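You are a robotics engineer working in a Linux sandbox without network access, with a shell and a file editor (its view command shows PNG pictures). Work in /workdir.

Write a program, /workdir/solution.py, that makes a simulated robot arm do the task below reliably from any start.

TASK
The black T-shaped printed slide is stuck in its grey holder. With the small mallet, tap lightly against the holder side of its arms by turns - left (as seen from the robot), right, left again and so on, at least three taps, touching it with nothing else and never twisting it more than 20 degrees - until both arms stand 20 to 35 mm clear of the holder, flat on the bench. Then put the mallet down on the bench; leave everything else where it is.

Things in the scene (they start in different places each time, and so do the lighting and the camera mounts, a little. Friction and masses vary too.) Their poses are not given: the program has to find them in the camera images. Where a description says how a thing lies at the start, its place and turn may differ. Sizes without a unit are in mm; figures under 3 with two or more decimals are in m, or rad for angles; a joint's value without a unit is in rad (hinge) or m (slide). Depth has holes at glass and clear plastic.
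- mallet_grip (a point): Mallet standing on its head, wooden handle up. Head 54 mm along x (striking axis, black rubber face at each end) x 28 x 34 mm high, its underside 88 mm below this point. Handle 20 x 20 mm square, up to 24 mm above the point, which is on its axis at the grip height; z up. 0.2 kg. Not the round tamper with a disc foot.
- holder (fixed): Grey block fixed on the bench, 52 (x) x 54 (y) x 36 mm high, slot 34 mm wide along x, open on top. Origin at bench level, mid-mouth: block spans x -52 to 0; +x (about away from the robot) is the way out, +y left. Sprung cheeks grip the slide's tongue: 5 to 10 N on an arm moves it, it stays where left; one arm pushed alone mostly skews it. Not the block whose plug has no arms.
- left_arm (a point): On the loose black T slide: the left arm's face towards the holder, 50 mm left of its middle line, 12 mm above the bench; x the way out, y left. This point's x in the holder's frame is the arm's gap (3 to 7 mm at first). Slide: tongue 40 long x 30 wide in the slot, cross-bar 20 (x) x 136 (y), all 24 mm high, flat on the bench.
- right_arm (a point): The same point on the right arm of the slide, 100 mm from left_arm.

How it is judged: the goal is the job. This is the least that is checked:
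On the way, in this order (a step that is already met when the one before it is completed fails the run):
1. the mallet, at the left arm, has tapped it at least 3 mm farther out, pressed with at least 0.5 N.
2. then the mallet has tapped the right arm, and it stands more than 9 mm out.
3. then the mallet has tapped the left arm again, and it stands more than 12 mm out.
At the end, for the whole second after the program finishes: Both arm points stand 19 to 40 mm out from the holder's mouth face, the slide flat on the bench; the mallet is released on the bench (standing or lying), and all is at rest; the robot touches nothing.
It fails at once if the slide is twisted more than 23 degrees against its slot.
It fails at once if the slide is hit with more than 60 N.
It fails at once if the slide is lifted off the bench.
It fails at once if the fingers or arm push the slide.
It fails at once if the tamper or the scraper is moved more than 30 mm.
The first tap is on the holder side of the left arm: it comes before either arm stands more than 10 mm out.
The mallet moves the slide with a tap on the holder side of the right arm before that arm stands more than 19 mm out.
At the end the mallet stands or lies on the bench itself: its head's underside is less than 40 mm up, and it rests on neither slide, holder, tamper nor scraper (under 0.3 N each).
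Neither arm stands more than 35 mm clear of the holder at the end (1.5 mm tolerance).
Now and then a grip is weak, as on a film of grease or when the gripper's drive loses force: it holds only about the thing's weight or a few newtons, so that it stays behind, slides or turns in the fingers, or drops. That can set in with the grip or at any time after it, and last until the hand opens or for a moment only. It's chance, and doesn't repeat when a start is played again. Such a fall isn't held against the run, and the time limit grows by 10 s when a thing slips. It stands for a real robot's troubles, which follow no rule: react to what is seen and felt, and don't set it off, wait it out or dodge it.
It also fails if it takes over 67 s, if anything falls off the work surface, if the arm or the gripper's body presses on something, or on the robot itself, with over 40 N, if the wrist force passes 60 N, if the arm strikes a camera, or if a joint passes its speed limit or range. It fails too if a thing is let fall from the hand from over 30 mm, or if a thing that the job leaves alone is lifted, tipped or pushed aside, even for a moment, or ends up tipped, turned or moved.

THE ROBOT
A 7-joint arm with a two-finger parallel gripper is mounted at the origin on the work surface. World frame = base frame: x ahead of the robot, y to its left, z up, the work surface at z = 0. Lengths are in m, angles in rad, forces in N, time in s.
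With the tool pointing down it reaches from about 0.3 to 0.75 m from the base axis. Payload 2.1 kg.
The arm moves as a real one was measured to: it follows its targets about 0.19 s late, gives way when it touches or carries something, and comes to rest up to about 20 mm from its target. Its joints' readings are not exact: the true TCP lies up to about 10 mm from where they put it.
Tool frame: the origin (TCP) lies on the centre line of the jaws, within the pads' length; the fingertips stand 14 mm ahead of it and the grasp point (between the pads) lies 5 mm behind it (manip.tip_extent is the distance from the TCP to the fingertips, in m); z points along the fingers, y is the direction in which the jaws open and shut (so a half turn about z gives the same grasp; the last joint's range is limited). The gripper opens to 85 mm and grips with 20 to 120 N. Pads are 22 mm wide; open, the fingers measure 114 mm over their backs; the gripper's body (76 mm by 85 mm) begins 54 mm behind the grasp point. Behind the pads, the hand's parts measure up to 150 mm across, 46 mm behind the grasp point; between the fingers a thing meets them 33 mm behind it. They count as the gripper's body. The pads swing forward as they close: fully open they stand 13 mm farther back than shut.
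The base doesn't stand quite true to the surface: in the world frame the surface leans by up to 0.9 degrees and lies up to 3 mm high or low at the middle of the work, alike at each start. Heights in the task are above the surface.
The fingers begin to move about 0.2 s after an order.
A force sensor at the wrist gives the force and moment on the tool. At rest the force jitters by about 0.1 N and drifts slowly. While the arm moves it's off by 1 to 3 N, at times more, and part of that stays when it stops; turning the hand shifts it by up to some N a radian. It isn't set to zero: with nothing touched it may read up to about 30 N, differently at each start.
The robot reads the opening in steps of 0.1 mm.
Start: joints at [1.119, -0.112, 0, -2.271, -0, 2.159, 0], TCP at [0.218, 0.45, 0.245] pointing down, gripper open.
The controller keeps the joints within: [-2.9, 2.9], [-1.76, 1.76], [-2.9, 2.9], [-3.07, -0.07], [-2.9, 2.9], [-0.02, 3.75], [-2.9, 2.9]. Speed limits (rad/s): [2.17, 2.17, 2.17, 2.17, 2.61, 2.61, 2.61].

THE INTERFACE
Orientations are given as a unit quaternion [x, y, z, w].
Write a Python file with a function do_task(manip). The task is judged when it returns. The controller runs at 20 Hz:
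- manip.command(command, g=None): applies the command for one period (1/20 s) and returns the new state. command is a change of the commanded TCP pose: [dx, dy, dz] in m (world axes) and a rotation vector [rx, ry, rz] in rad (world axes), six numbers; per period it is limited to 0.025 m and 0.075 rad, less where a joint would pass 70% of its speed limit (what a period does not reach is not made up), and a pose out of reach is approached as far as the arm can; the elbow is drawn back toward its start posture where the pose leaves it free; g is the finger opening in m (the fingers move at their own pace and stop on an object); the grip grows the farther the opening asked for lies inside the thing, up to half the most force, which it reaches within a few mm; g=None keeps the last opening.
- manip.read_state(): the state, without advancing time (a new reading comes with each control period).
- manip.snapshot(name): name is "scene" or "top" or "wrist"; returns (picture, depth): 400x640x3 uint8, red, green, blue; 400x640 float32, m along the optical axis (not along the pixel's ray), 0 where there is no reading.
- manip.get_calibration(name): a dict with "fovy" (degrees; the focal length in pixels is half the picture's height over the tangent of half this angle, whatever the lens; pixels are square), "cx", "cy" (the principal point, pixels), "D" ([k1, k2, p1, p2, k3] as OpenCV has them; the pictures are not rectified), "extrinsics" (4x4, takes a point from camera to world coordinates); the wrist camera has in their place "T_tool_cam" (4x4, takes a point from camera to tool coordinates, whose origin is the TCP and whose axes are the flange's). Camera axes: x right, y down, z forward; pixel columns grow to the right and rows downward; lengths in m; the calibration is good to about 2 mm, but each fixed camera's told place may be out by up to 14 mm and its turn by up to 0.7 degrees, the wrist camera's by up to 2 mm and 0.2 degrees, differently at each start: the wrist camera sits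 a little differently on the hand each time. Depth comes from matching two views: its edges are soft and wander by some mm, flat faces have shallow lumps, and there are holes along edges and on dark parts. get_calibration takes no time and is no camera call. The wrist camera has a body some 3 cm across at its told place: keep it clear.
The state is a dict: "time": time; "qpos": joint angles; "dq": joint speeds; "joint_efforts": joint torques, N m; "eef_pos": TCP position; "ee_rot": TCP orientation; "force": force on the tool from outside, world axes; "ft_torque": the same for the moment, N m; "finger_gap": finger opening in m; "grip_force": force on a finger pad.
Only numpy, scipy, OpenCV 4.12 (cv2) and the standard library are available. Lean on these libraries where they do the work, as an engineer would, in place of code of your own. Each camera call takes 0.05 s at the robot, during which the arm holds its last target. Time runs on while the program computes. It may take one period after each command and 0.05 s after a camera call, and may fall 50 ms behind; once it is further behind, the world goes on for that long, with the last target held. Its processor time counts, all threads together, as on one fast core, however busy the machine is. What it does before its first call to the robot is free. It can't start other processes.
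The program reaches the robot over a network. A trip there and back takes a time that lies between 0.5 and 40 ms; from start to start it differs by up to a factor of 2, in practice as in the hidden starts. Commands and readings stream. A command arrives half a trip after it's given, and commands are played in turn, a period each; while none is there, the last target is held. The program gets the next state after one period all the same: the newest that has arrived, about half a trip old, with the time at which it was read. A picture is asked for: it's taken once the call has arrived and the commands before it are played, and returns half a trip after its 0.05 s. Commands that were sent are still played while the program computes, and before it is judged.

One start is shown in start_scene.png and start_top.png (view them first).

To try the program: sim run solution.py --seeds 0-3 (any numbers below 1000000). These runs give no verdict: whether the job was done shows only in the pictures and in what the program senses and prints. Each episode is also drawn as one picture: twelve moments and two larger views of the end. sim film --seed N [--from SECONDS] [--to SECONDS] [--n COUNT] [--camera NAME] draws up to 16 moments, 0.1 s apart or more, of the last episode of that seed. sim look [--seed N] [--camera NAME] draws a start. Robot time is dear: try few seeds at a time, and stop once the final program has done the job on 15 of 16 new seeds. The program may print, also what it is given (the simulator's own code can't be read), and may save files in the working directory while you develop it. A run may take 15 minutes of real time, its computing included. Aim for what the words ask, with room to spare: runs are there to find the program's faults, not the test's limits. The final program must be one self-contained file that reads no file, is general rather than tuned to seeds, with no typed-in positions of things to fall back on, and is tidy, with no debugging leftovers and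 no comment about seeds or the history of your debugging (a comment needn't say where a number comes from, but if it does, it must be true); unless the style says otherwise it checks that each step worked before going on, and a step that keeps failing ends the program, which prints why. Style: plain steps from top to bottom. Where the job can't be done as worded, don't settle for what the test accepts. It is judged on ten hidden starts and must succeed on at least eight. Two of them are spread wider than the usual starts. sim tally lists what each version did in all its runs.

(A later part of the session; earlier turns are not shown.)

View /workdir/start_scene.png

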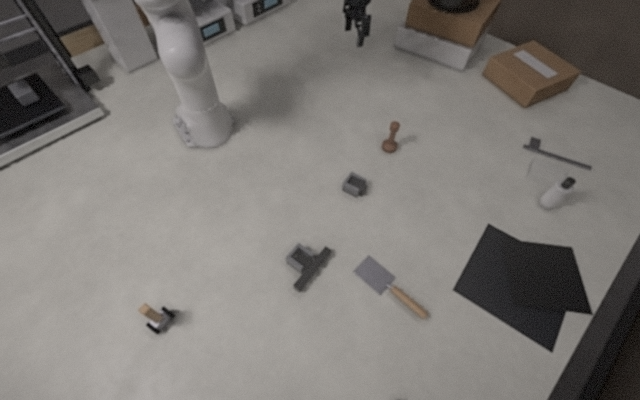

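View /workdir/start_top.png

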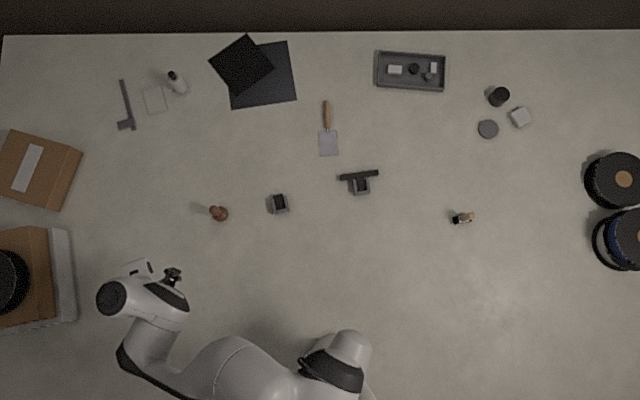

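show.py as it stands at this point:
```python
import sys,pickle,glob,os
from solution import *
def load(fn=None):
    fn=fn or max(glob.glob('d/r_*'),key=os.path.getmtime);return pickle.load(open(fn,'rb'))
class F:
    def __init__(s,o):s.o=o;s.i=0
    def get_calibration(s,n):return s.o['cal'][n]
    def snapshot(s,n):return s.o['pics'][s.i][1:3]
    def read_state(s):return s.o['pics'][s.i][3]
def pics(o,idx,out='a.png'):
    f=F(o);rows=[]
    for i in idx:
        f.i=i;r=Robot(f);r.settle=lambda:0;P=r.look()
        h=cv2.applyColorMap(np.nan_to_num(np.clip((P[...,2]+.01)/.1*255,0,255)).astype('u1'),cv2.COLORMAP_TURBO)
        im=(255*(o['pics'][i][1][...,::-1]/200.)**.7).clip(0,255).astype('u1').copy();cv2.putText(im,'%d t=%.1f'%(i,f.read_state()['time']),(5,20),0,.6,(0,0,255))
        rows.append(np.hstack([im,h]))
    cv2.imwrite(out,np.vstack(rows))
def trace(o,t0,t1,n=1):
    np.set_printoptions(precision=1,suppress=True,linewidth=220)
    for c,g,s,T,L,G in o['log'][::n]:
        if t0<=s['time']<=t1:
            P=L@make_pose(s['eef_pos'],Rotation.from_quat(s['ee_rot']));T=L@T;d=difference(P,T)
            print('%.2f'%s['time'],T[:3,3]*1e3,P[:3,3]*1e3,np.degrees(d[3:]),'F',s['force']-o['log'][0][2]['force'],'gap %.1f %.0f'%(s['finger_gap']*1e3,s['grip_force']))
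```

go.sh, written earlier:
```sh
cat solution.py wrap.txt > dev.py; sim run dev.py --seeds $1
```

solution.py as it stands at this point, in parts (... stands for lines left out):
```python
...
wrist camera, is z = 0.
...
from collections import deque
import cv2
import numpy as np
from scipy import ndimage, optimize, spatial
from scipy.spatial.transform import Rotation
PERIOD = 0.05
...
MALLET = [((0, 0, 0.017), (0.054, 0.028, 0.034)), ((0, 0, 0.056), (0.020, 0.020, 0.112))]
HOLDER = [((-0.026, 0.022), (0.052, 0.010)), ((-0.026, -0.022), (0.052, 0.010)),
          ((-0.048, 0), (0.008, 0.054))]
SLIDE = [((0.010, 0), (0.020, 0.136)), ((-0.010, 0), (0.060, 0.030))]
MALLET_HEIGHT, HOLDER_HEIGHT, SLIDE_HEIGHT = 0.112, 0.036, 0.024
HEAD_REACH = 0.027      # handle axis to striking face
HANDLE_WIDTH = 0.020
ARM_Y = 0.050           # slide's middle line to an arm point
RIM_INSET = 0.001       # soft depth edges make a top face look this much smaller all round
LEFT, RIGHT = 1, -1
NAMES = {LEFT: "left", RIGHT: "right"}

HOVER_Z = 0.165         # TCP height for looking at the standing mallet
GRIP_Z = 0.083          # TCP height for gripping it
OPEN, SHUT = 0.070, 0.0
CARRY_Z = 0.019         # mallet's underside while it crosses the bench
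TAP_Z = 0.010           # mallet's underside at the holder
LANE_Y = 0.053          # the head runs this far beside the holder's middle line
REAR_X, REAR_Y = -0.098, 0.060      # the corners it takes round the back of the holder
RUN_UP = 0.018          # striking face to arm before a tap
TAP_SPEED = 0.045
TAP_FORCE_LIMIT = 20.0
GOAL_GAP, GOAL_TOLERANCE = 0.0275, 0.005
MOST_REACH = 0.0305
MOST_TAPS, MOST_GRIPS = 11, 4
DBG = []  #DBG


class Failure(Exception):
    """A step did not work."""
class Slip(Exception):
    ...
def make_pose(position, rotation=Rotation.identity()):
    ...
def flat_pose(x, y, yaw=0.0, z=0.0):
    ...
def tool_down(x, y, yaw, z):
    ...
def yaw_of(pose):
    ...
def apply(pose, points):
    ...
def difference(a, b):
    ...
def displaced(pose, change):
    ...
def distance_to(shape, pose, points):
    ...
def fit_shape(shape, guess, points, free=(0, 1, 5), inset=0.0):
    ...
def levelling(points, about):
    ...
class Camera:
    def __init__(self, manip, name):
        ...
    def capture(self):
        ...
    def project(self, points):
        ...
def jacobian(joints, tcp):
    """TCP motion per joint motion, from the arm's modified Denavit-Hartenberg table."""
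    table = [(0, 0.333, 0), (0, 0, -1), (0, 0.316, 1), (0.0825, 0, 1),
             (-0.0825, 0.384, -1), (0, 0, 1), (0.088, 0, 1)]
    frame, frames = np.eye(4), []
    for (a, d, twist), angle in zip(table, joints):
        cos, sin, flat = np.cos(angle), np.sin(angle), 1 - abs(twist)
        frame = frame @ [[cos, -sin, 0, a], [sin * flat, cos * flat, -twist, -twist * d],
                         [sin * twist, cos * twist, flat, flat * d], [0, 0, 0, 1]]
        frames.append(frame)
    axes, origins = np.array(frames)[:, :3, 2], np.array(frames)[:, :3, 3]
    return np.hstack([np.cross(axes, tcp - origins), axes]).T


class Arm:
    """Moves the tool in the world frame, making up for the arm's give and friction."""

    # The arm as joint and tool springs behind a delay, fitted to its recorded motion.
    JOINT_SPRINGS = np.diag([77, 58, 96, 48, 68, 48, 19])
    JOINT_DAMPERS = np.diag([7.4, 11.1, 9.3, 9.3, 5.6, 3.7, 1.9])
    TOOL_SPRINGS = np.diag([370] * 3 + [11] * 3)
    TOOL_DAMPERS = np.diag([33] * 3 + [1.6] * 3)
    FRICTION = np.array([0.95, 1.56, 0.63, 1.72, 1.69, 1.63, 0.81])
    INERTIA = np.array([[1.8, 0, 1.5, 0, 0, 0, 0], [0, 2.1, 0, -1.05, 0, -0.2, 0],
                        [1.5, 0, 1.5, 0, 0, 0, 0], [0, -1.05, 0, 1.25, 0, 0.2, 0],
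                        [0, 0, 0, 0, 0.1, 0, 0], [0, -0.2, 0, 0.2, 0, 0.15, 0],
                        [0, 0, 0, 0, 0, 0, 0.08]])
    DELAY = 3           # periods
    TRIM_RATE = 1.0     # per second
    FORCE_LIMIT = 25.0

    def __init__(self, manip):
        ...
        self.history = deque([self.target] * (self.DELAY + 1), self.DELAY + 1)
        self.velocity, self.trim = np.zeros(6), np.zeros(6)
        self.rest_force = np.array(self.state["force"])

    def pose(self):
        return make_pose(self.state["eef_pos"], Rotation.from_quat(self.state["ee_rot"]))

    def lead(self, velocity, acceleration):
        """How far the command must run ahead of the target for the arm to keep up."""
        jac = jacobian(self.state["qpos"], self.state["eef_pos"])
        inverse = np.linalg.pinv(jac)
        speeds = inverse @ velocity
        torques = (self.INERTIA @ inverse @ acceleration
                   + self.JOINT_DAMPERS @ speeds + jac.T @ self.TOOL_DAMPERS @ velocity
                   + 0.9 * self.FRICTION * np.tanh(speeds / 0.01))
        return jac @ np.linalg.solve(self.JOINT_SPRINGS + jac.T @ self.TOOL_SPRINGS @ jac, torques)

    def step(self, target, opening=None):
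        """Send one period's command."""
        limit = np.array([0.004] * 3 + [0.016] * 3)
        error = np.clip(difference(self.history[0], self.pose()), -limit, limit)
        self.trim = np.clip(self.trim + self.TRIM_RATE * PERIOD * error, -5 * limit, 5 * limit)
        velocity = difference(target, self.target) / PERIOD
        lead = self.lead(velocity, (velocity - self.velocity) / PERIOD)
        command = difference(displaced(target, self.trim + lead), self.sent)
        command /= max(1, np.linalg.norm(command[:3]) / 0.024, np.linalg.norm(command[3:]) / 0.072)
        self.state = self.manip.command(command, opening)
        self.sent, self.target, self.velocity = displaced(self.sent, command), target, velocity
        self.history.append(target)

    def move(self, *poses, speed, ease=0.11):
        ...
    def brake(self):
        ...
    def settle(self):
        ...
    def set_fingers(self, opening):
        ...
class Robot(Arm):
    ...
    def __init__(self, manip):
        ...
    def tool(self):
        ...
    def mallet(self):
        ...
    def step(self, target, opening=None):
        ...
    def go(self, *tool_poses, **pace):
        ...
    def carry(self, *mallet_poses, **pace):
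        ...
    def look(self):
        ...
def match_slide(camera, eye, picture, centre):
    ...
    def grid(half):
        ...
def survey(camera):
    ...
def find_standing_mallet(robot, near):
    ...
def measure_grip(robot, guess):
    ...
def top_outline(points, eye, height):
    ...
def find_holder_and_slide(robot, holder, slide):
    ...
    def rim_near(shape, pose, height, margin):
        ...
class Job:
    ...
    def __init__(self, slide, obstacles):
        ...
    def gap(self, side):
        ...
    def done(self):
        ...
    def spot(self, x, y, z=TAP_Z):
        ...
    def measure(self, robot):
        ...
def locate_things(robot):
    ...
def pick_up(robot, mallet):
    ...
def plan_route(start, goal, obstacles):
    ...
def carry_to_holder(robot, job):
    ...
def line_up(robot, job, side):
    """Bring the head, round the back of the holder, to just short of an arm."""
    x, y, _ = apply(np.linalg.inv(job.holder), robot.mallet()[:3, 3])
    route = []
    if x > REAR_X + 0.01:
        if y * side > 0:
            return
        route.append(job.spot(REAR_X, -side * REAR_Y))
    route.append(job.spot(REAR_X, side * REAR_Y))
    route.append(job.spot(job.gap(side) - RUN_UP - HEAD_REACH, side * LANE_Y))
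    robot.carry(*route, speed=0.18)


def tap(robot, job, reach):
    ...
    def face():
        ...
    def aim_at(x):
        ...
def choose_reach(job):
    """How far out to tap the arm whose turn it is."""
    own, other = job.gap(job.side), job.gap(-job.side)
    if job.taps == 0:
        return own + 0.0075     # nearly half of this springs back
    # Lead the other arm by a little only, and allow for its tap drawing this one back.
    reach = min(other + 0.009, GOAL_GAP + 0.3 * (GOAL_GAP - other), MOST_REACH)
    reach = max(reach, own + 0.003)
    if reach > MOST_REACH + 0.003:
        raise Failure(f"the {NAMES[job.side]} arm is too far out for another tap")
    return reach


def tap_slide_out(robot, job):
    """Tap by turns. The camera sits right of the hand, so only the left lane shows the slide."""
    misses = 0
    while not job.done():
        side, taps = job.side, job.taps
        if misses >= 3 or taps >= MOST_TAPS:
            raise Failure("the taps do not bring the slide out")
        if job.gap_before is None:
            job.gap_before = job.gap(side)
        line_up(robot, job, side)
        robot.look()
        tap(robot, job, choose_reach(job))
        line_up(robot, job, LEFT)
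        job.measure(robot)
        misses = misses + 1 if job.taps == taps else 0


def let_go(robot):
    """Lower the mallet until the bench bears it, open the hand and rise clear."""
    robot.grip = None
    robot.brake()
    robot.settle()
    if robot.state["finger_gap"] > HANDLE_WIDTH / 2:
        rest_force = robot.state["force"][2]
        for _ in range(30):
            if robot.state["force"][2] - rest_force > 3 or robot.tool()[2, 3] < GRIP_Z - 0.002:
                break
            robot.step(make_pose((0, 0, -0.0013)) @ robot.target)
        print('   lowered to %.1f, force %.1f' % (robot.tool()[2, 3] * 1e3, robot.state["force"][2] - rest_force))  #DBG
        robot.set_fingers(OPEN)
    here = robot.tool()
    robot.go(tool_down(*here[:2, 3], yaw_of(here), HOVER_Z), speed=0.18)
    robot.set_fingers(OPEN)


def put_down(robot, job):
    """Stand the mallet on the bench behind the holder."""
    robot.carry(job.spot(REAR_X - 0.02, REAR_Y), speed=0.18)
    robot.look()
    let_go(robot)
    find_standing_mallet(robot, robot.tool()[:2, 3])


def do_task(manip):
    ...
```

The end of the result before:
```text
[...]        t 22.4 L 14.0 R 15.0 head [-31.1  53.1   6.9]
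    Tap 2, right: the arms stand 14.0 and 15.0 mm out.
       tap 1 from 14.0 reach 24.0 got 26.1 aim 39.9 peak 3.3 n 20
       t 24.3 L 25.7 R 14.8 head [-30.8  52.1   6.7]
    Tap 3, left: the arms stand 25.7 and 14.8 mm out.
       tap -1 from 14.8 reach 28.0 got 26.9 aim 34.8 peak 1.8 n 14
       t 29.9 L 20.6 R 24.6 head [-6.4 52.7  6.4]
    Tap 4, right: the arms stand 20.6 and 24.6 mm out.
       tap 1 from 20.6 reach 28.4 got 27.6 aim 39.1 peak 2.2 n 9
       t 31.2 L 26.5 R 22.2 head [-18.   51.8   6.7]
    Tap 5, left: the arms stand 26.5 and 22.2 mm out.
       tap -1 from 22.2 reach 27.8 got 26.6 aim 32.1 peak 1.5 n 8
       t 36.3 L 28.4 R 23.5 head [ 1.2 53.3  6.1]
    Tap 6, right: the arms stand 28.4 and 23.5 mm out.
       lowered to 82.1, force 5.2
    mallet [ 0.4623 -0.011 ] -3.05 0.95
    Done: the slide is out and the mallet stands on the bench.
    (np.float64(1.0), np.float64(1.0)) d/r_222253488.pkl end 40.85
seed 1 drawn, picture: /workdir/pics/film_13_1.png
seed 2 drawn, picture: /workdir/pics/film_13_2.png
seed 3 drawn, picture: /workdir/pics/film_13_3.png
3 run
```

```bash
cd /workdir; python3 -c "
from show import *
o=load('d/r_222237908.pkl');trace(o,30.3,33.2,1)
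o=load('d/r_222253488.pkl');trace(o,24,31.3,3)
for fn in ('d/r_222237908.pkl','d/r_222253488.pkl'):
  o=load(fn)
  for c,g,s,*_ in o['log']:
    q=np.linalg.pinv(jacobian(s['qpos'],s['eef_pos']))@c/.05/np.array([2.17]*4+[2.61]*3)
    if abs(q).max()>.6:print(round(s['time'],2),(c*1e3).round(),abs(q).max().round(2),abs(q).argmax())
"
```

```text
30.30 [577.  247.4  94.2] [589.  246.7  95. ] [ 0.1 -0.2  0.4] F [ 0.6  0.9 -2.9] gap 19.4 60
30.35 [568.7 250.7  94.3] [579.8 250.4  95.8] [ 0.  -0.2  0.3] F [-0.6 -0.2 -1.9] gap 19.4 60
30.40 [560.6 254.   94.4] [570.9 253.7  96.6] [-0.  -0.2  0.3] F [ 0.3  0.3 -2.3] gap 19.4 60
30.45 [553.2 256.9  94.4] [562.3 256.6  97.1] [-0.1 -0.2  0.3] F [-0.1 -0.4 -2.6] gap 19.4 60
30.50 [546.7 259.5  94.5] [554.2 259.1  97.5] [-0.1 -0.2  0.3] F [-0.6  0.4 -1.9] gap 19.4 60
30.55 [541.7 261.5  94.6] [546.8 261.2  97.7] [-0.1 -0.2  0.3] F [-0.4  1.1 -1.9] gap 19.4 60
30.60 [538.3 262.9  94.6] [540.5 262.8  97.7] [-0.1 -0.1  0.2] F [-0.2  1.  -2.9] gap 19.4 60
30.65 [536.3 263.7  94.6] [535.8 263.8  97.6] [-0.1 -0.1  0.2] F [-2.2  0.2 -1.8] gap 19.4 60
30.70 [535.3 264.1  94.6] [532.8 264.2  97.3] [-0.2 -0.1  0.2] F [-2.3  0.5 -1.9] gap 19.4 60
30.75 [535.  264.2  94.7] [531.6 264.   96.8] [-0.2 -0.1  0.1] F [-0.9  0.4 -1.7] gap 19.4 60
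30.80 [535.  264.2  94.7] [531.4 263.6  96.5] [-0.2 -0.1  0.1] F [-0.1 -0.1 -2.4] gap 19.4 60
30.85 [535.  264.2  94.7] [531.5 263.2  96.4] [-0.2 -0.1  0.1] F [-0.2 -0.  -2.2] gap 19.4 60
30.90 [535.  264.2  94.7] [531.6 262.8  96.4] [-0.2 -0.1  0. ] F [-0.2 -0.4 -1.8] gap 19.4 60
30.95 [535.  264.2  94.7] [531.8 262.4  96.4] [-0.2 -0.1 -0. ] F [ 0.  -0.2 -1.8] gap 19.4 60
31.00 [535.  264.2  94.7] [531.9 262.2  96.4] [-0.2 -0.1 -0. ] F [ 0.1 -0.1 -1.9] gap 19.4 60
31.14 [535.  264.8  93.3] [532.  262.6  95. ] [-0.2 -0.1 -0. ] F [ 0.   0.2 -2. ] gap 19.4 60
31.19 [535.  264.8  93.3] [532.  262.6  95. ] [-0.2 -0.1 -0. ] F [-0.2 -0.  -1.8] gap 19.4 60
31.24 [535.  264.8  93.3] [532.  262.6  95. ] [-0.2 -0.1 -0. ] F [-0.  -0.1 -1.8] gap 19.4 60
31.29 [535.  264.8  93.3] [532.  262.6  95. ] [-0.2 -0.1 -0. ] F [-0.1 -0.1 -1.8] gap 19.4 60
31.34 [535.  264.8  93.3] [532.  262.6  95. ] [-0.2 -0.1 -0. ] F [-0.  -0.1 -1.9] gap 19.4 60
31.39 [535.  264.8  93.3] [532.  262.6  95. ] [-0.2 -0.1 -0. ] F [ 0.2  0.2 -2. ] gap 19.4 60
31.44 [535.  264.8  93.3] [532.  262.6  95. ] [-0.2 -0.1 -0. ] F [ 0.3  0.1 -1.9] gap 19.4 60
31.49 [535.  264.8  93.3] [532.  262.6  95. ] [-0.2 -0.1 -0. ] F [-0.1  0.1 -2. ] gap 19.4 60
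31.54 [535.  264.8  93.3] [532.  262.6  95. ] [-0.2 -0.1 -0. ] F [ 0.1  0.1 -2. ] gap 19.4 60
31.59 [534.9 264.8  92. ] [532.  262.6  95. ] [-0.2 -0.1 -0. ] F [-0.1  0.2 -2.3] gap 19.4 60
31.64 [534.9 264.8  90.7] [531.9 262.6  94.8] [-0.2 -0.  -0. ] F [ 0.5  0.2 -0.8] gap 19.4 60
31.69 [534.9 264.8  89.4] [532.  262.6  93.6] [-0.2 -0.  -0. ] F [-0.4 -0.1 -1.2] gap 19.4 60
31.74 [534.9 264.8  88.1] [532.1 262.6  91.5] [-0.2 -0.  -0. ] F [ 0.8 -0.5 -1.5] gap 19.4 60
31.79 [534.9 264.8  86.8] [532.1 262.7  89.1] [-0.2 -0.  -0. ] F [ 0.3 -0.6 -2.1] gap 19.4 60
31.84 [534.8 264.8  85.5] [532.1 262.6  86.7] [-0.2 -0.  -0. ] F [-0.1  0.1 -2.5] gap 19.4 60
31.89 [534.8 264.8  84.2] [532.2 262.6  84.4] [-0.2 -0.  -0.1] F [-2.7 -3.7 22.4] gap 19.4 64
31.94 [534.8 264.8  82.9] [533.  262.9  84.7] [-0.1 -0.1 -0.1] F [ 0.   0.1 -0.5] gap 19.4 60
31.99 [534.8 264.8  82.9] [533.1 262.9  84.6] [-0.1 -0.1 -0.1] F [-1.3 -0.4  2.2] gap 19.4 60
32.04 [534.8 264.8  82.9] [533.2 262.9  84.7] [-0.1 -0.2 -0.1] F [-2.  -0.2  1. ] gap 19.4 60
32.09 [534.8 264.8  82.9] [533.5 263.1  85. ] [-0.1 -0.2 -0.1] F [-0.4 -0.4 -1.9] gap 19.4 60
32.14 [534.8 264.8  82.9] [533.7 263.1  85.1] [-0.1 -0.2 -0.1] F [ 0.   0.2 -1.7] gap 19.9 28
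32.19 [534.8 264.8  82.9] [533.9 263.3  85.3] [-0.1 -0.2 -0.1] F [ 0.   0.3 -0.6] gap 26.5 0
32.24 [534.8 264.8  82.9] [534.4 263.5  85.7] [-0.  -0.3 -0.1] F [-0.4 -0.   0.1] gap 33.9 0
32.29 [534.8 264.8  82.9] [534.8 263.7  86. ] [-0.  -0.3 -0.1] F [0.2 0.1 0. ] gap 41.4 0
32.34 [534.8 264.8  82.9] [535.2 263.8  86.3] [ 0.  -0.4 -0.1] F [0.3 0.5 0.4] gap 48.8 0
32.39 [534.8 264.8  82.9] [535.4 264.   86.6] [ 0.  -0.4 -0.1] F [-0.2  0.4 -0.2] gap 56.2 0
32.44 [534.8 264.8  82.9] [535.5 264.   86.6] [ 0.  -0.4 -0.1] F [-0.3  0.3 -0.2] gap 63.5 0
32.49 [534.8 264.8  82.9] [535.6 264.   86.7] [ 0.  -0.4 -0.1] F [-0.5  0.1  0. ] gap 69.4 0
32.54 [534.8 264.8  82.9] [535.6 264.   86.7] [ 0.  -0.4 -0.1] F [-0.5  0.  -0.1] gap 70.0 0
32.59 [534.8 264.8  82.9] [535.5 264.1  86.7] [ 0.  -0.4 -0.1] F [-0.6 -0.1  0.1] gap 70.0 0
32.64 [534.8 264.8  82.9] [535.6 264.   86.7] [ 0.  -0.4 -0.1] F [-0.5  0.1 -0.1] gap 70.0 0
32.69 [534.8 264.8  82.9] [535.5 264.   86.7] [ 0.  -0.4 -0.1] F [-0.3  0.  -0.2] gap 70.0 0
32.74 [534.8 264.8  83.1] [535.5 264.   86.7] [ 0.  -0.4 -0.1] F [-0.6  0.1 -0.1] gap 70.0 0
32.79 [534.8 264.8  83.8] [535.6 264.1  86.7] [ 0.  -0.4 -0.1] F [-0.4 -0.  -0.2] gap 70.0 0
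32.84 [534.8 264.8  85.5] [535.7 264.1  86.8] [ 0.  -0.4 -0.1] F [-1.   0.6 -0.3] gap 70.0 0
32.89 [534.8 264.7  88.5] [535.9 264.2  87.4] [-0.  -0.4 -0.1] F [-1.1 -0.1 -0.9] gap 70.0 0
32.94 [534.9 264.7  93.2] [536.5 264.6  88.7] [-0.1 -0.3 -0.1] F [-0.7 -0.4 -1.4] gap 70.0 0
32.99 [534.9 264.6  99.5] [537.4 265.1  91.4] [-0.  -0.2 -0.2] F [-0.5 -0.  -1.8] gap 70.0 0
33.04 [535.  264.6 107. ] [538.6 265.7  95.8] [ 0.  -0.2 -0.2] F [-0.5  0.1 -0.9] gap 70.0 0
33.09 [535.1 264.5 115.4] [540.  266.  102.2] [ 0.  -0.2 -0.2] F [-1.6  1.2 -2.3] gap 70.0 0
33.14 [535.2 264.4 124.3] [541.3 266.3 110.3] [ 0.1 -0.1 -0.2] F [-0.  -0.3 -1.6] gap 70.0 0
33.19 [535.3 264.3 133.1] [542.5 266.4 119.7] [ 0.1 -0.1 -0.2] F [ 1.5 -0.6 -1.8] gap 70.0 0
24.05 [531.9 -14.3  91.5] [550.8 -15.7  89.2] [ 0.1  0.1 -0.1] F [ 1.7  1.2 -1.8] gap 19.5 58
24.20 [528.9 -14.4  91.5] [535.  -15.3  89. ] [ 0.   0.3 -0. ] F [-3.   0.2 -2.2] gap 19.5 58
24.48 [528.9 -14.5  91.4] [535.4 -15.   89.3] [0.  0.2 0. ] F [-0.2  0.5 -1.8] gap 19.5 58
24.63 [526.3 -14.3  91.4] [535.4 -14.9  89.3] [0.  0.2 0. ] F [-0.1  0.3 -2.1] gap 19.5 58
24.78 [512.4 -13.2  91.7] [530.6 -14.6  89.7] [0. 0. 0.] F [ 1.4  0.2 -1.8] gap 19.5 58
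24.93 [488.8 -12.5  92.1] [510.3 -12.8  91.3] [-0.  -0.  -0.3] F [ 1.5  0.4 -1.4] gap 19.5 58
25.08 [472.3 -21.2  92.5] [483.4 -16.1  93.6] [-0.2  0.1 -0.4] F [-1.4  2.1 -2.9] gap 19.5 58
25.23 [468.9 -43.6  92.5] [470.1 -33.3  94.3] [-0.3  0.2 -0.6] F [-0.6  2.  -2.7] gap 19.5 58
25.38 [470.  -70.4  92.5] [471.  -59.6  94.4] [-0.3  0.2 -0.6] F [ 1.3  0.1 -1.3] gap 19.5 58
25.53 [471.2 -97.3  92.5] [474.9 -85.2  94. ] [-0.4  0.3 -0.4] F [ 0.9 -0.1 -1.9] gap 19.5 58
25.68 [ 476.9 -118.7   92.5] [ 477.7 -109.4   93.1] [-0.4  0.5 -0.2] F [-0.8 -1.6 -1. ] gap 19.5 58
25.83 [ 494.8 -125.5   92.5] [ 487.5 -123.4   92.3] [-0.4  0.6 -0. ] F [-1.1 -1.4 -1.4] gap 19.5 58
25.98 [ 519.5 -122.8   92.5] [ 511.3 -123.2   92. ] [-0.2  0.6 -0. ] F [-0.1 -0.7 -3.9] gap 19.5 58
26.13 [ 535.9 -120.5   92.5] [ 536.3 -120.    91.4] [-0.1  0.2 -0.2] F [ 2.   2.3 -1.6] gap 19.5 58
26.28 [ 539.8 -119.9   92.5] [ 546.4 -119.8   90.4] [-0.2  0.  -0.2] F [ 1.   0.6 -2.3] gap 19.5 58
26.43 [ 539.9 -119.9   92.5] [ 546.4 -119.8   90.2] [-0.2  0.  -0.2] F [-0.1  0.4 -1.9] gap 19.5 58
26.67 [ 542.  -119.7   93.7] [ 546.3 -119.7   91.4] [-0.2  0.  -0.2] F [-0.1  0.2 -2. ] gap 19.5 58
26.82 [ 548.7 -119.4   93.7] [ 548.7 -118.9   92.1] [-0.1  0.  -0. ] F [ 0.3  0.2 -2.1] gap 19.5 58
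26.97 [ 555.4 -119.1   93.7] [ 554.2 -118.2   93.7] [-0.1 -0.1  0.1] F [-0.4  0.5 -2.3] gap 19.5 58
27.12 [ 562.2 -118.9   93.7] [ 560.1 -117.8   94.2] [-0.1 -0.   0.2] F [-0.6  0.4 -1.9] gap 19.5 59
27.27 [ 568.9 -118.6   93.7] [ 565.7 -116.9   93.7] [-0.   0.1  0.2] F [-2.1  1.2 -2. ] gap 19.5 58
27.42 [ 559.2 -119.    93.7] [ 570.1 -116.    93.1] [0.1 0.3 0.3] F [-0.1  1.5 -1.2] gap 19.5 59
27.57 [ 541.2 -119.7   93.7] [ 563.4 -116.7   91.9] [-0.   0.   0.1] F [ 1.4  0.1 -4. ] gap 19.5 59
27.72 [ 539.5 -119.8   93.7] [ 549.3 -117.4   90.9] [ 0.1  0.2 -0.2] F [-2.2 -0.6 -1.4] gap 19.5 59
27.87 [ 534.1 -120.6   93.6] [ 548.4 -117.6   91.1] [ 0.1  0.1 -0.2] F [ 0.8  0.2 -2.2] gap 19.5 59
28.02 [ 515.8 -123.3   93.3] [ 538.5 -120.4   91.9] [ 0.  -0.1 -0.3] F [ 1.3  0.7 -3.3] gap 19.5 59
28.17 [ 491.2 -125.5   92.9] [ 513.8 -125.3   93.3] [ 0.1 -0.2 -0.3] F [ 1.4 -0.7 -3.3] gap 19.5 59
28.32 [ 475.2 -116.5   92.6] [ 488.4 -123.5   94.6] [ 0.1 -0.  -0. ] F [-1.2 -0.9 -2.3] gap 19.5 59
28.47 [470.9 -93.3  92.5] [ 477.8 -103.8   94.7] [-0.1  0.2  0.2] F [-1.3  0.4 -2.9] gap 19.5 59
28.62 [469.8 -66.4  92.5] [478.  -73.7  93.9] [-0.1  0.1  0.2] F [ 0.   0.8 -3.3] gap 19.5 59
28.77 [468.9 -39.6  92.5] [477.6 -47.5  92.9] [-0.   0.1  0.1] F [ 0.4  0.1 -0.7] gap 19.5 59
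28.92 [473.8 -18.7  92.5] [477.3 -24.6  92.4] [0.  0.1 0. ] F [-2.   1.7 -3.6] gap 19.5 59
29.07 [492.4 -11.6  92.5] [486.7 -12.3  93.3] [ 0.1  0.5 -0.1] F [-1.5  0.5 -2.5] gap 19.5 59
29.22 [518.4 -12.2  92.5] [513.2 -11.9  94.3] [ 0.2  0.5 -0.1] F [-0.6 -0.2 -2.4] gap 19.5 59
29.37 [538.9 -13.2  92.5] [542.4 -12.7  93.2] [0.3 0.3 0. ] F [ 0.8 -0.6 -0.6] gap 19.5 58
29.52 [546.  -13.5  92.5] [558.2 -13.2  90.9] [0.3 0.1 0. ] F [ 0.7 -0.4 -2.5] gap 19.5 58
29.67 [546.4 -13.5  92.5] [559.4 -13.4  90. ] [0.3 0.1 0. ] F [ 0.3  0.5 -1.9] gap 19.5 58
29.90 [546.6 -13.7  91.5] [559.6 -14.2  88.9] [ 0.3  0.1 -0. ] F [ 0.1  0.2 -2. ] gap 19.5 58
30.05 [546.6 -13.7  91.5] [559.6 -14.5  88.9] [ 0.3  0.1 -0.1] F [ 0.   0.3 -1.8] gap 19.5 58
30.28 [551.1 -13.5  91.5] [559.6 -14.8  88.9] [ 0.3  0.1 -0.1] F [-1.3 -0.1 -1.9] gap 19.5 58
30.43 [556.7 -13.2  91.5] [561.9 -14.   90. ] [0.2 0.2 0. ] F [ 0.2 -0.5 -2.8] gap 19.5 58
30.58 [562.9 -12.8  91.5] [564.2 -14.1  90.6] [0.2 0.4 0. ] F [-1.9 -1.2 -2.2] gap 19.5 58
30.73 [553.1 -13.4  91.5] [567.4 -15.6  90.7] [ 0.1  0.6 -0.1] F [ 0.3 -1.4 -1.4] gap 19.5 58
30.88 [535.2 -14.3  91.5] [562.3 -15.9  90. ] [ 0.1  0.1 -0.1] F [ 2.1  0.2 -1.5] gap 19.5 59
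31.03 [532.4 -14.5  91.5] [548.7 -15.5  89.2] [ 0.1  0.3 -0.1] F [-2.8  0.4 -1.5] gap 19.5 59
13.82 [18. -5. -4.  5. 22.  8.] 0.81 3
14.82 [-23.   5.   4.  -6. -17.  -6.] 1.03 3
14.88 [-17.   1.   2.  -8. -24. -21.] 0.94 3
15.18 [23. -5. -5.  4.  3. -9.] 0.85 3
16.93 [ 16.   1.  -4. -11.  27.   1.] 0.77 3
17.82 [17. -6. -4.  6. 24.  7.] 0.76 3
18.77 [-22.   7.   5.  -6. -21.  -4.] 0.96 3
18.82 [-18.   2.   2. -10. -25. -17.] 0.89 3
19.12 [22. -7. -6.  7. 21.  4.] 0.94 3
19.77 [ 11.  11.  -5. -12.  39.  -1.] 0.82 3
21.82 [18. -5. -4.  4. 22. 11.] 0.81 3
22.97 [-23.   5.   4.  -7. -17.  -6.] 1.07 3
23.02 [-17.   2.   2.  -6. -24. -20.] 0.97 3
23.42 [17. -3. -4.  7. 21. 10.] 0.85 3
25.11 [ 15.   0.  -5. -14.  37.   1.] 0.83 3
26.11 [17. -6. -4.  6. 24.  8.] 0.78 3
26.81 [-22.   7.   5.  -6. -22.  -6.] 0.97 3
26.86 [-16.   2.   1.  -8. -23. -18.] 0.78 3
27.06 [22. -7. -5.  5.  6. -9.] 0.82 3
27.81 [ 11.  11.  -5. -11.  40.  -1.] 0.82 3
15.42 [17.  2. -6. -8. 26. -9.] 0.76 3
16.32 [-23.  -2.   7.   7. -25.   7.] 0.98 3
16.37 [-19.  -1.   1.  14. -22.  12.] 0.85 3
16.67 [ 16.   2.  -5. -10.  25. -10.] 0.73 3
19.08 [ 17.   3.  -5.   4.  25. -18.] 0.77 3
19.93 [-23.  -3.   7.  -2. -23.  13.] 0.97 3
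19.98 [-20.  -1.   1.  -3. -22.  25.] 0.88 3
20.23 [17.  1. -6.  0.  8.  3.] 0.63 3
21.43 [11.  3. -5.  5. 37. -2.] 0.62 3
22.7 [17.  2. -5. -7. 26. -9.] 0.77 3
23.7 [-23.  -2.   7.   6. -24.   7.] 1.0 3
23.75 [-19.  -1.   1.  11. -22.  12.] 0.87 3
26.62 [ 18.   3.  -5.   5.  24. -19.] 0.78 3
27.32 [-23.  -3.   7.  -3. -22.  14.] 0.97 3
27.37 [-20.  -1.   1.  -5. -22.  27.] 0.89 3
27.57 [23.  2. -7.  1.  9. -1.] 0.84 3
28.82 [12.  2. -5.  5. 38. -2.] 0.68 3
30.18 [17.  2. -5. -7. 25. -9.] 0.8 3
30.63 [-23.  -2.   7.   6. -23.   8.] 0.99 3
30.68 [-21.  -1.   2.  11. -23.  13.] 0.92 3
33.5 [ 18.   2.  -5.   4.  23. -19.] 0.81 3
33.7 [ 18.   2.  -5.   4.  23. -19.] 0.81 3
33.9 [-23.  -2.   6.  -3. -16.  11.] 0.94 3
34.1 [18.  1. -6.  2.  7. -1.] 0.65 3
35.3 [13.  2. -5.  4. 31. -2.] 0.64 3
```

```bash
cd /workdir; python3 - <<'E'
s=open('solution.py').read()
s=s.replace('''    def lead(self, velocity, acceleration):
        """How far the command must run ahead of the target for the arm to keep up."""
        jac = jacobian(self.state["qpos"], self.state["eef_pos"])
        inverse = np.linalg.pinv(jac)
''','''    def lead(self, jac, velocity, acceleration):
        """How far the command must run ahead of the target for the arm to keep up."""
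        inverse = np.linalg.pinv(jac)
''')
s=s.replace('''        lead = self.lead(velocity, (velocity - self.velocity) / PERIOD)
''','''        jac = jacobian(self.state["qpos"], self.state["eef_pos"])
        lead = self.lead(jac, velocity, (velocity - self.velocity) / PERIOD)
''')
s=s.replace('''        command /= max(1, np.linalg.norm(command[:3]) / 0.024, np.linalg.norm(command[3:]) / 0.072)
''','''        # Stay inside the controller's own limits, as what it cuts off would be lost.
        command /= max(1, np.linalg.norm(command[:3]) / 0.024, np.linalg.norm(command[3:]) / 0.072,
                       np.abs(np.linalg.pinv(jac) @ command).max() / (self.JOINT_SPEED * PERIOD))
''')
s=s.replace("    FORCE_LIMIT = 25.0\n","    JOINT_SPEED = 1.3\n    FORCE_LIMIT = 25.0\n")
s=s.replace('''        if job.gap_before is None:
            job.gap_before = job.gap(side)
        line_up(robot, job, side)
        robot.look()
''','''        if line_up(robot, job, side):
            if side == LEFT:
                job.measure(robot)
            else:
                robot.look()
        if job.gap_before is None:
            job.gap_before = job.gap(side)
''')
s=s.replace('''        if y * side > 0:
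            return
''','''        if y * side > 0:
            return False
''').replace('''    robot.carry(*route, speed=0.18)

''','''    robot.carry(*route, speed=0.18)
    return True

''').replace('''to just short of an arm."""''','''to just short of an arm.

    Returns whether it had to move.
    """''')
s=s.replace("    reach = max(reach, own + 0.003)\n","    reach -= 0.1 * max(reach - other, 0)    # the head's inner edge bears on a leading arm\n    reach = max(reach, own + 0.003)\n")
s=s.replace("MOST_REACH = 0.0305","MOST_REACH = 0.030").replace("TAP_Z = 0.010","TAP_Z = 0.011")
s=s.replace("for _ in range(30):\n            if robot.state[\"force\"][2]","for _ in range(50):\n            if robot.state[\"force\"][2]").replace("-0.0013","-0.0007").replace("job.spot(REAR_X - 0.02, REAR_Y), speed","job.spot(REAR_X - 0.02, REAR_Y, 0.007), speed")
s=s.replace("        robot.set_fingers(OPEN)\n    here","        robot.set_fingers(OPEN)\n    here")
open('solution.py','w').write(s)
E
sh go.sh 4-11 | grep -v "^    mallet\|drawn"
```

```text
seed 4: ran (34.62 s, 0.42 s of it while the program computed)
  peaks (forces smoothed over 0.04 s; joint_speed as a share of its limit): {'wrist_N': 6.87, 'joint_speed': 0.5}
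  printed:
    grip [-1.3928  0.1786] 0.2 0.98
       t 11.2 L 4.2 R 3.9 head [-138.9   26.1   20.3]
       t 12.8 L 3.7 R 3.8 head [-41.4  54.4   9.7]
       tap 1 from 3.7 reach 11.2 got 13.0 aim 25.8 peak 4.8 n 19
       t 14.5 L 10.1 R 10.5 head [-48.4  56.1  10.6]
    Tap 1, left: the arms stand 10.1 and 10.5 mm out.
       tap -1 from 10.5 reach 18.2 got 21.4 aim 34.1 peak 5.1 n 18
       t 20.1 L 15.1 R 17.6 head [-31.6  52.    8. ]
    Tap 2, right: the arms stand 15.1 and 17.6 mm out.
       tap 1 from 15.1 reach 25.7 got 27.4 aim 40.0 peak 4.3 n 20
       t 22.1 L 27.1 R 16.7 head [-36.1  52.9   8.7]
    Tap 3, left: the arms stand 27.1 and 16.7 mm out.
       tap -1 from 16.7 reach 27.6 got 26.6 aim 32.9 peak 0.9 n 15
       t 27.6 L 22.3 R 24.7 head [-15.6  51.5   7.9]
    Tap 4, right: the arms stand 22.3 and 24.7 mm out.
       tap 1 from 22.3 reach 28.0 got 26.7 aim 32.5 peak 1.6 n 11
       t 28.8 L 24.9 R 23.6 head [-25.9  53.4   7.9]
    Tap 5, left: the arms stand 24.9 and 23.6 mm out.
       lowered to 83.8, force 18.2
    Done: the slide is out and the mallet stands on the bench.
    (np.float64(1.0), np.float64(1.0)) d/r_222356527.pkl end 33.2417
seed 5: ran (41.01 s, 0.72 s of it while the program computed)
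  peaks (forces smoothed over 0.04 s; joint_speed as a share of its limit): {'wrist_N': 8.58, 'joint_speed': 0.36}
  printed:
    grip [1.0296 1.8434] -0.8 0.96
       t 12.1 L 6.0 R 5.8 head [-138.8    3.6   17.1]
       t 13.6 L 5.5 R 6.1 head [-37.   50.7   8. ]
       tap 1 from 5.5 reach 13.0 got 15.9 aim 29.7 peak 4.0 n 18
       t 15.3 L 12.5 R 13.2 head [-42.1  50.    8.9]
    Tap 1, left: the arms stand 12.5 and 13.2 mm out.
       tap -1 from 13.2 reach 20.6 got 24.9 aim 37.5 peak 4.1 n 18
       t 20.9 L 14.8 R 23.8 head [-28.6  55.    7. ]
    Tap 2, right: the arms stand 14.8 and 23.8 mm out.
       tap 1 from 14.8 reach 28.1 got 26.7 aim 35.8 peak 1.2 n 17
       t 22.6 L 25.6 R 18.4 head [-33.8  52.7   8.3]
    Tap 3, left: the arms stand 25.6 and 18.4 mm out.
       tap -1 from 18.4 reach 27.8 got 26.5 aim 34.5 peak 0.7 n 14
       t 28.1 L 21.5 R 25.4 head [-16.8  54.4   6.5]
    Tap 4, right: the arms stand 21.5 and 25.4 mm out.
       tap 1 from 21.5 reach 27.8 got 27.3 aim 33.9 peak 1.9 n 11
       t 29.3 L 26.5 R 22.4 head [-24.   53.2   7.1]
    Tap 5, left: the arms stand 26.5 and 22.4 mm out.
       tap -1 from 22.4 reach 27.7 got 27.2 aim 33.1 peak 0.5 n 13
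       t 34.9 L 24.2 R 26.7 head [-15.8  54.1   6.4]
    Tap 6, right: the arms stand 24.2 and 26.7 mm out.
       lowered to 82.7, force 12.3
    Done: the slide is out and the mallet stands on the bench.
    (np.float64(1.0), np.float64(1.1)) d/r_222364073.pkl end 39.625
seed 6: ran (33.41 s, 0.54 s of it while the program computed)
  peaks (forces smoothed over 0.04 s; joint_speed as a share of its limit): {'wrist_N': 8.33, 'joint_speed': 0.52}
  printed:
    grip [-1.0689  0.7693] -1.1 0.95
       t 10.8 L 3.0 R 2.3 head [-126.    21.4   19.8]
       t 12.3 L 2.1 R 2.4 head [-40.   53.2   9.6]
       tap 1 from 2.1 reach 9.6 got 13.1 aim 25.1 peak 4.3 n 18
       t 13.9 L 10.1 R 10.7 head [-47.1  55.   10.1]
    Tap 1, left: the arms stand 10.1 and 10.7 mm out.
       tap -1 from 10.7 reach 18.2 got 21.6 aim 32.3 peak 3.6 n 18
       t 19.7 L 17.1 R 17.2 head [-31.   52.5   7.6]
    Tap 2, right: the arms stand 17.1 and 17.2 mm out.
       tap 1 from 17.1 reach 25.3 got 28.9 aim 40.9 peak 3.9 n 21
       t 21.5 L 27.0 R 17.0 head [-38.   53.    8.7]
    Tap 3, left: the arms stand 27.0 and 17.0 mm out.
       tap -1 from 17.0 reach 27.6 got 27.4 aim 32.8 peak 1.0 n 15
       t 27.2 L 23.2 R 25.3 head [-14.8  52.3   7.4]
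    Tap 4, right: the arms stand 23.2 and 25.3 mm out.
       lowered to 82.9, force 5.1
    Done: the slide is out and the mallet stands on the bench.
    (np.float64(1.0), np.float64(1.0)) d/r_222354124.pkl end 32.0
seed 7: ran (34.23 s, 0.68 s of it while the program computed)
  peaks (forces smoothed over 0.04 s; joint_speed as a share of its limit): {'wrist_N': 7.71, 'joint_speed': 0.37}
  printed:
    grip [1.2567 0.6546] 0.1 0.97
       t 11.7 L 4.9 R 3.3 head [-145.4   18.6   17.9]
       t 13.2 L 3.6 R 3.6 head [-39.4  50.3   8. ]
       tap 1 from 3.6 reach 11.1 got 14.6 aim 29.1 peak 4.2 n 19
       t 15.0 L 10.3 R 11.3 head [-46.9  49.7  10.2]
    Tap 1, left: the arms stand 10.3 and 11.3 mm out.
       tap -1 from 11.3 reach 18.4 got 21.5 aim 35.2 peak 3.8 n 18
       t 20.6 L 13.3 R 19.7 head [-31.9  55.1   7.1]
    Tap 2, right: the arms stand 13.3 and 19.7 mm out.
       tap 1 from 13.3 reach 27.8 got 30.0 aim 42.3 peak 3.1 n 21
       t 22.5 L 29.0 R 18.4 head [-38.1  52.4   9.8]
    Tap 3, left: the arms stand 29.0 and 18.4 mm out.
       tap -1 from 18.4 reach 27.1 got 27.3 aim 33.5 peak 1.1 n 14
       t 28.1 L 25.7 R 25.0 head [-14.   54.6   6.3]
    Tap 4, right: the arms stand 25.7 and 25.0 mm out.
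       lowered to 83.4, force 4.7
    Done: the slide is out and the mallet stands on the bench.
    (np.float64(1.0), np.float64(1.0)) d/r_222353219.pkl end 32.7833
seed 8: ran (45.63 s, 0.84 s of it while the program computed)
  peaks (forces smoothed over 0.04 s; joint_speed as a share of its limit): {'wrist_N': 9.48, 'joint_speed': 0.31}
  printed:
    grip [ 1.0605 -0.1702] -0.8 0.97
    Taking a new grip at 8.1 s: the fingers are 20 mm apart and press with 18 N.
       lowered to 81.0, force 0.8
    grip [0.8703 0.0614] -0.3 0.97
       t 21.0 L 4.3 R 3.5 head [-145.3    4.2   16.9]
       t 22.8 L 3.3 R 3.6 head [-43.6  52.2   7.4]
       tap 1 from 3.3 reach 10.8 got 13.1 aim 23.0 peak 4.1 n 20
       t 24.8 L 10.3 R 9.5 head [-46.7  47.9   8.9]
    Tap 1, left: the arms stand 10.3 and 9.5 mm out.
       tap -1 from 9.5 reach 18.4 got 21.9 aim 31.9 peak 4.5 n 19
       t 30.9 L 15.6 R 20.3 head [-34.1  51.5   6.4]
    Tap 2, right: the arms stand 15.6 and 20.3 mm out.
       tap 1 from 15.6 reach 28.4 got 31.9 aim 41.2 peak 3.6 n 22
       t 33.1 L 30.6 R 18.1 head [-39.4  50.6  11.9]
    Tap 3, left: the arms stand 30.6 and 18.1 mm out.
       tap -1 from 18.1 reach 26.6 got 25.8 aim 28.9 peak 1.6 n 15
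       t 39.1 L 27.9 R 24.0 head [-13.7  53.2   6.1]
    Tap 4, right: the arms stand 27.9 and 24.0 mm out.
       lowered to 82.3, force 3.2
    Done: the slide is out and the mallet stands on the bench.
    (np.float64(1.0), np.float64(1.1)) d/r_222450271.pkl end 44.1583
seed 9: ran (34.81 s, 0.87 s of it while the program computed)
  peaks (forces smoothed over 0.04 s; joint_speed as a share of its limit): {'wrist_N': 8.03, 'joint_speed': 0.51}
  printed:
    grip [-2.2717  1.0508] -1.3 0.96
       t 10.7 L 3.2 R 3.9 head [-125.6   20.6   21.1]
       t 12.3 L 3.0 R 3.3 head [-42.1  52.7   8.2]
       tap 1 from 3.0 reach 10.5 got 11.3 aim 25.1 peak 5.0 n 19
       t 14.3 L 7.3 R 8.3 head [-48.2  55.3   8.9]
    Tap 1, left: the arms stand 7.3 and 8.3 mm out.
       tap -1 from 8.3 reach 15.4 got 18.0 aim 31.8 peak 4.5 n 18
       t 19.8 L 12.7 R 14.6 head [-34.   51.4   7.7]
    Tap 2, right: the arms stand 12.7 and 14.6 mm out.
       tap 1 from 12.7 reach 22.7 got 24.0 aim 36.8 peak 4.0 n 20
       t 21.6 L 22.4 R 12.7 head [-40.2  52.3   8.3]
    Tap 3, left: the arms stand 22.4 and 12.7 mm out.
       tap -1 from 12.7 reach 28.4 got 29.7 aim 43.2 peak 4.2 n 20
       t 27.5 L 19.0 R 28.6 head [-19.   52.6   6.9]
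    Tap 4, right: the arms stand 19.0 and 28.6 mm out.
       tap 1 from 19.0 reach 27.2 got 26.8 aim 33.1 peak 2.5 n 12
       t 28.7 L 25.4 R 25.3 head [-26.3  52.3   6.7]
    Tap 5, left: the arms stand 25.4 and 25.3 mm out.
       lowered to 83.3, force 11.2
    Done: the slide is out and the mallet stands on the bench.
    (np.float64(0.9), np.float64(1.0)) d/r_222424075.pkl end 33.4083
seed 10: ran (32.48 s, 0.51 s of it while the program computed)
  peaks (forces smoothed over 0.04 s; joint_speed as a share of its limit): {'wrist_N': 9.15, 'joint_speed': 0.47}
  printed:
    grip [-0.3661  1.0317] 0.3 0.97
       t 10.0 L 6.3 R 7.0 head [-133.6   39.7   20.5]
       t 11.6 L 5.8 R 5.5 head [-37.6  56.8   9.2]
       tap 1 from 5.8 reach 13.3 got 16.7 aim 27.9 peak 4.6 n 18
       t 13.2 L 14.4 R 14.3 head [-43.4  55.9   9.9]
    Tap 1, left: the arms stand 14.4 and 14.3 mm out.
       tap -1 from 14.3 reach 22.5 got 24.1 aim 33.9 peak 3.5 n 17
       t 19.0 L 14.7 R 22.5 head [-27.2  52.9   7.7]
    Tap 2, right: the arms stand 14.7 and 22.5 mm out.
       tap 1 from 14.7 reach 28.4 got 30.8 aim 42.2 peak 2.8 n 19
       t 20.8 L 31.2 R 16.9 head [-35.2  52.7   9.4]
    Tap 3, left: the arms stand 31.2 and 16.9 mm out.
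       tap -1 from 16.9 reach 26.4 got 26.4 aim 30.5 peak 1.4 n 14
       t 26.6 L 26.1 R 26.4 head [-12.   53.    7.5]
    Tap 4, right: the arms stand 26.1 and 26.4 mm out.
       lowered to 82.9, force 28.3
    Done: the slide is out and the mallet stands on the bench.
    (np.float64(1.0), np.float64(1.0)) d/r_222424064.pkl end 31.1167
seed 11: ran (34.48 s, 0.56 s of it while the program computed)
  peaks (forces smoothed over 0.04 s; joint_speed as a share of its limit): {'wrist_N': 6.0, 'joint_speed': 0.48}
  printed:
    grip [-1.0665  0.603 ] -0.7 0.96
       t 10.2 L 4.6 R 4.8 head [-134.6   26.5   20.2]
       t 11.8 L 3.5 R 4.3 head [-42.7  53.3   9.5]
       tap 1 from 3.5 reach 11.0 got 11.4 aim 21.9 peak 3.6 n 19
       t 13.5 L 8.7 R 9.1 head [-47.   57.1  10.6]
    Tap 1, left: the arms stand 8.7 and 9.1 mm out.
       tap -1 from 9.1 reach 16.8 got 18.6 aim 29.9 peak 3.8 n 17
       t 19.3 L 14.0 R 14.5 head [-34.8  51.9   8. ]
    Tap 2, right: the arms stand 14.0 and 14.5 mm out.
       tap 1 from 14.0 reach 22.6 got 26.6 aim 36.9 peak 4.4 n 21
       t 21.4 L 25.8 R 16.3 head [-36.3  52.5   8.9]
    Tap 3, left: the arms stand 25.8 and 16.3 mm out.
       tap -1 from 16.3 reach 27.8 got 26.5 aim 32.5 peak 1.7 n 15
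       t 27.1 L 21.2 R 24.8 head [-18.8  52.5   7.9]
    Tap 4, right: the arms stand 21.2 and 24.8 mm out.
       tap 1 from 21.2 reach 28.0 got 26.9 aim 31.0 peak 2.0 n 12
       t 28.4 L 25.2 R 22.6 head [-23.3  55.    7.9]
    Tap 5, left: the arms stand 25.2 and 22.6 mm out.
       lowered to 83.0, force 3.1
    Done: the slide is out and the mallet stands on the bench.
    (np.float64(1.0), np.float64(1.0)) d/r_222433936.pkl end 33.075
8 run
```

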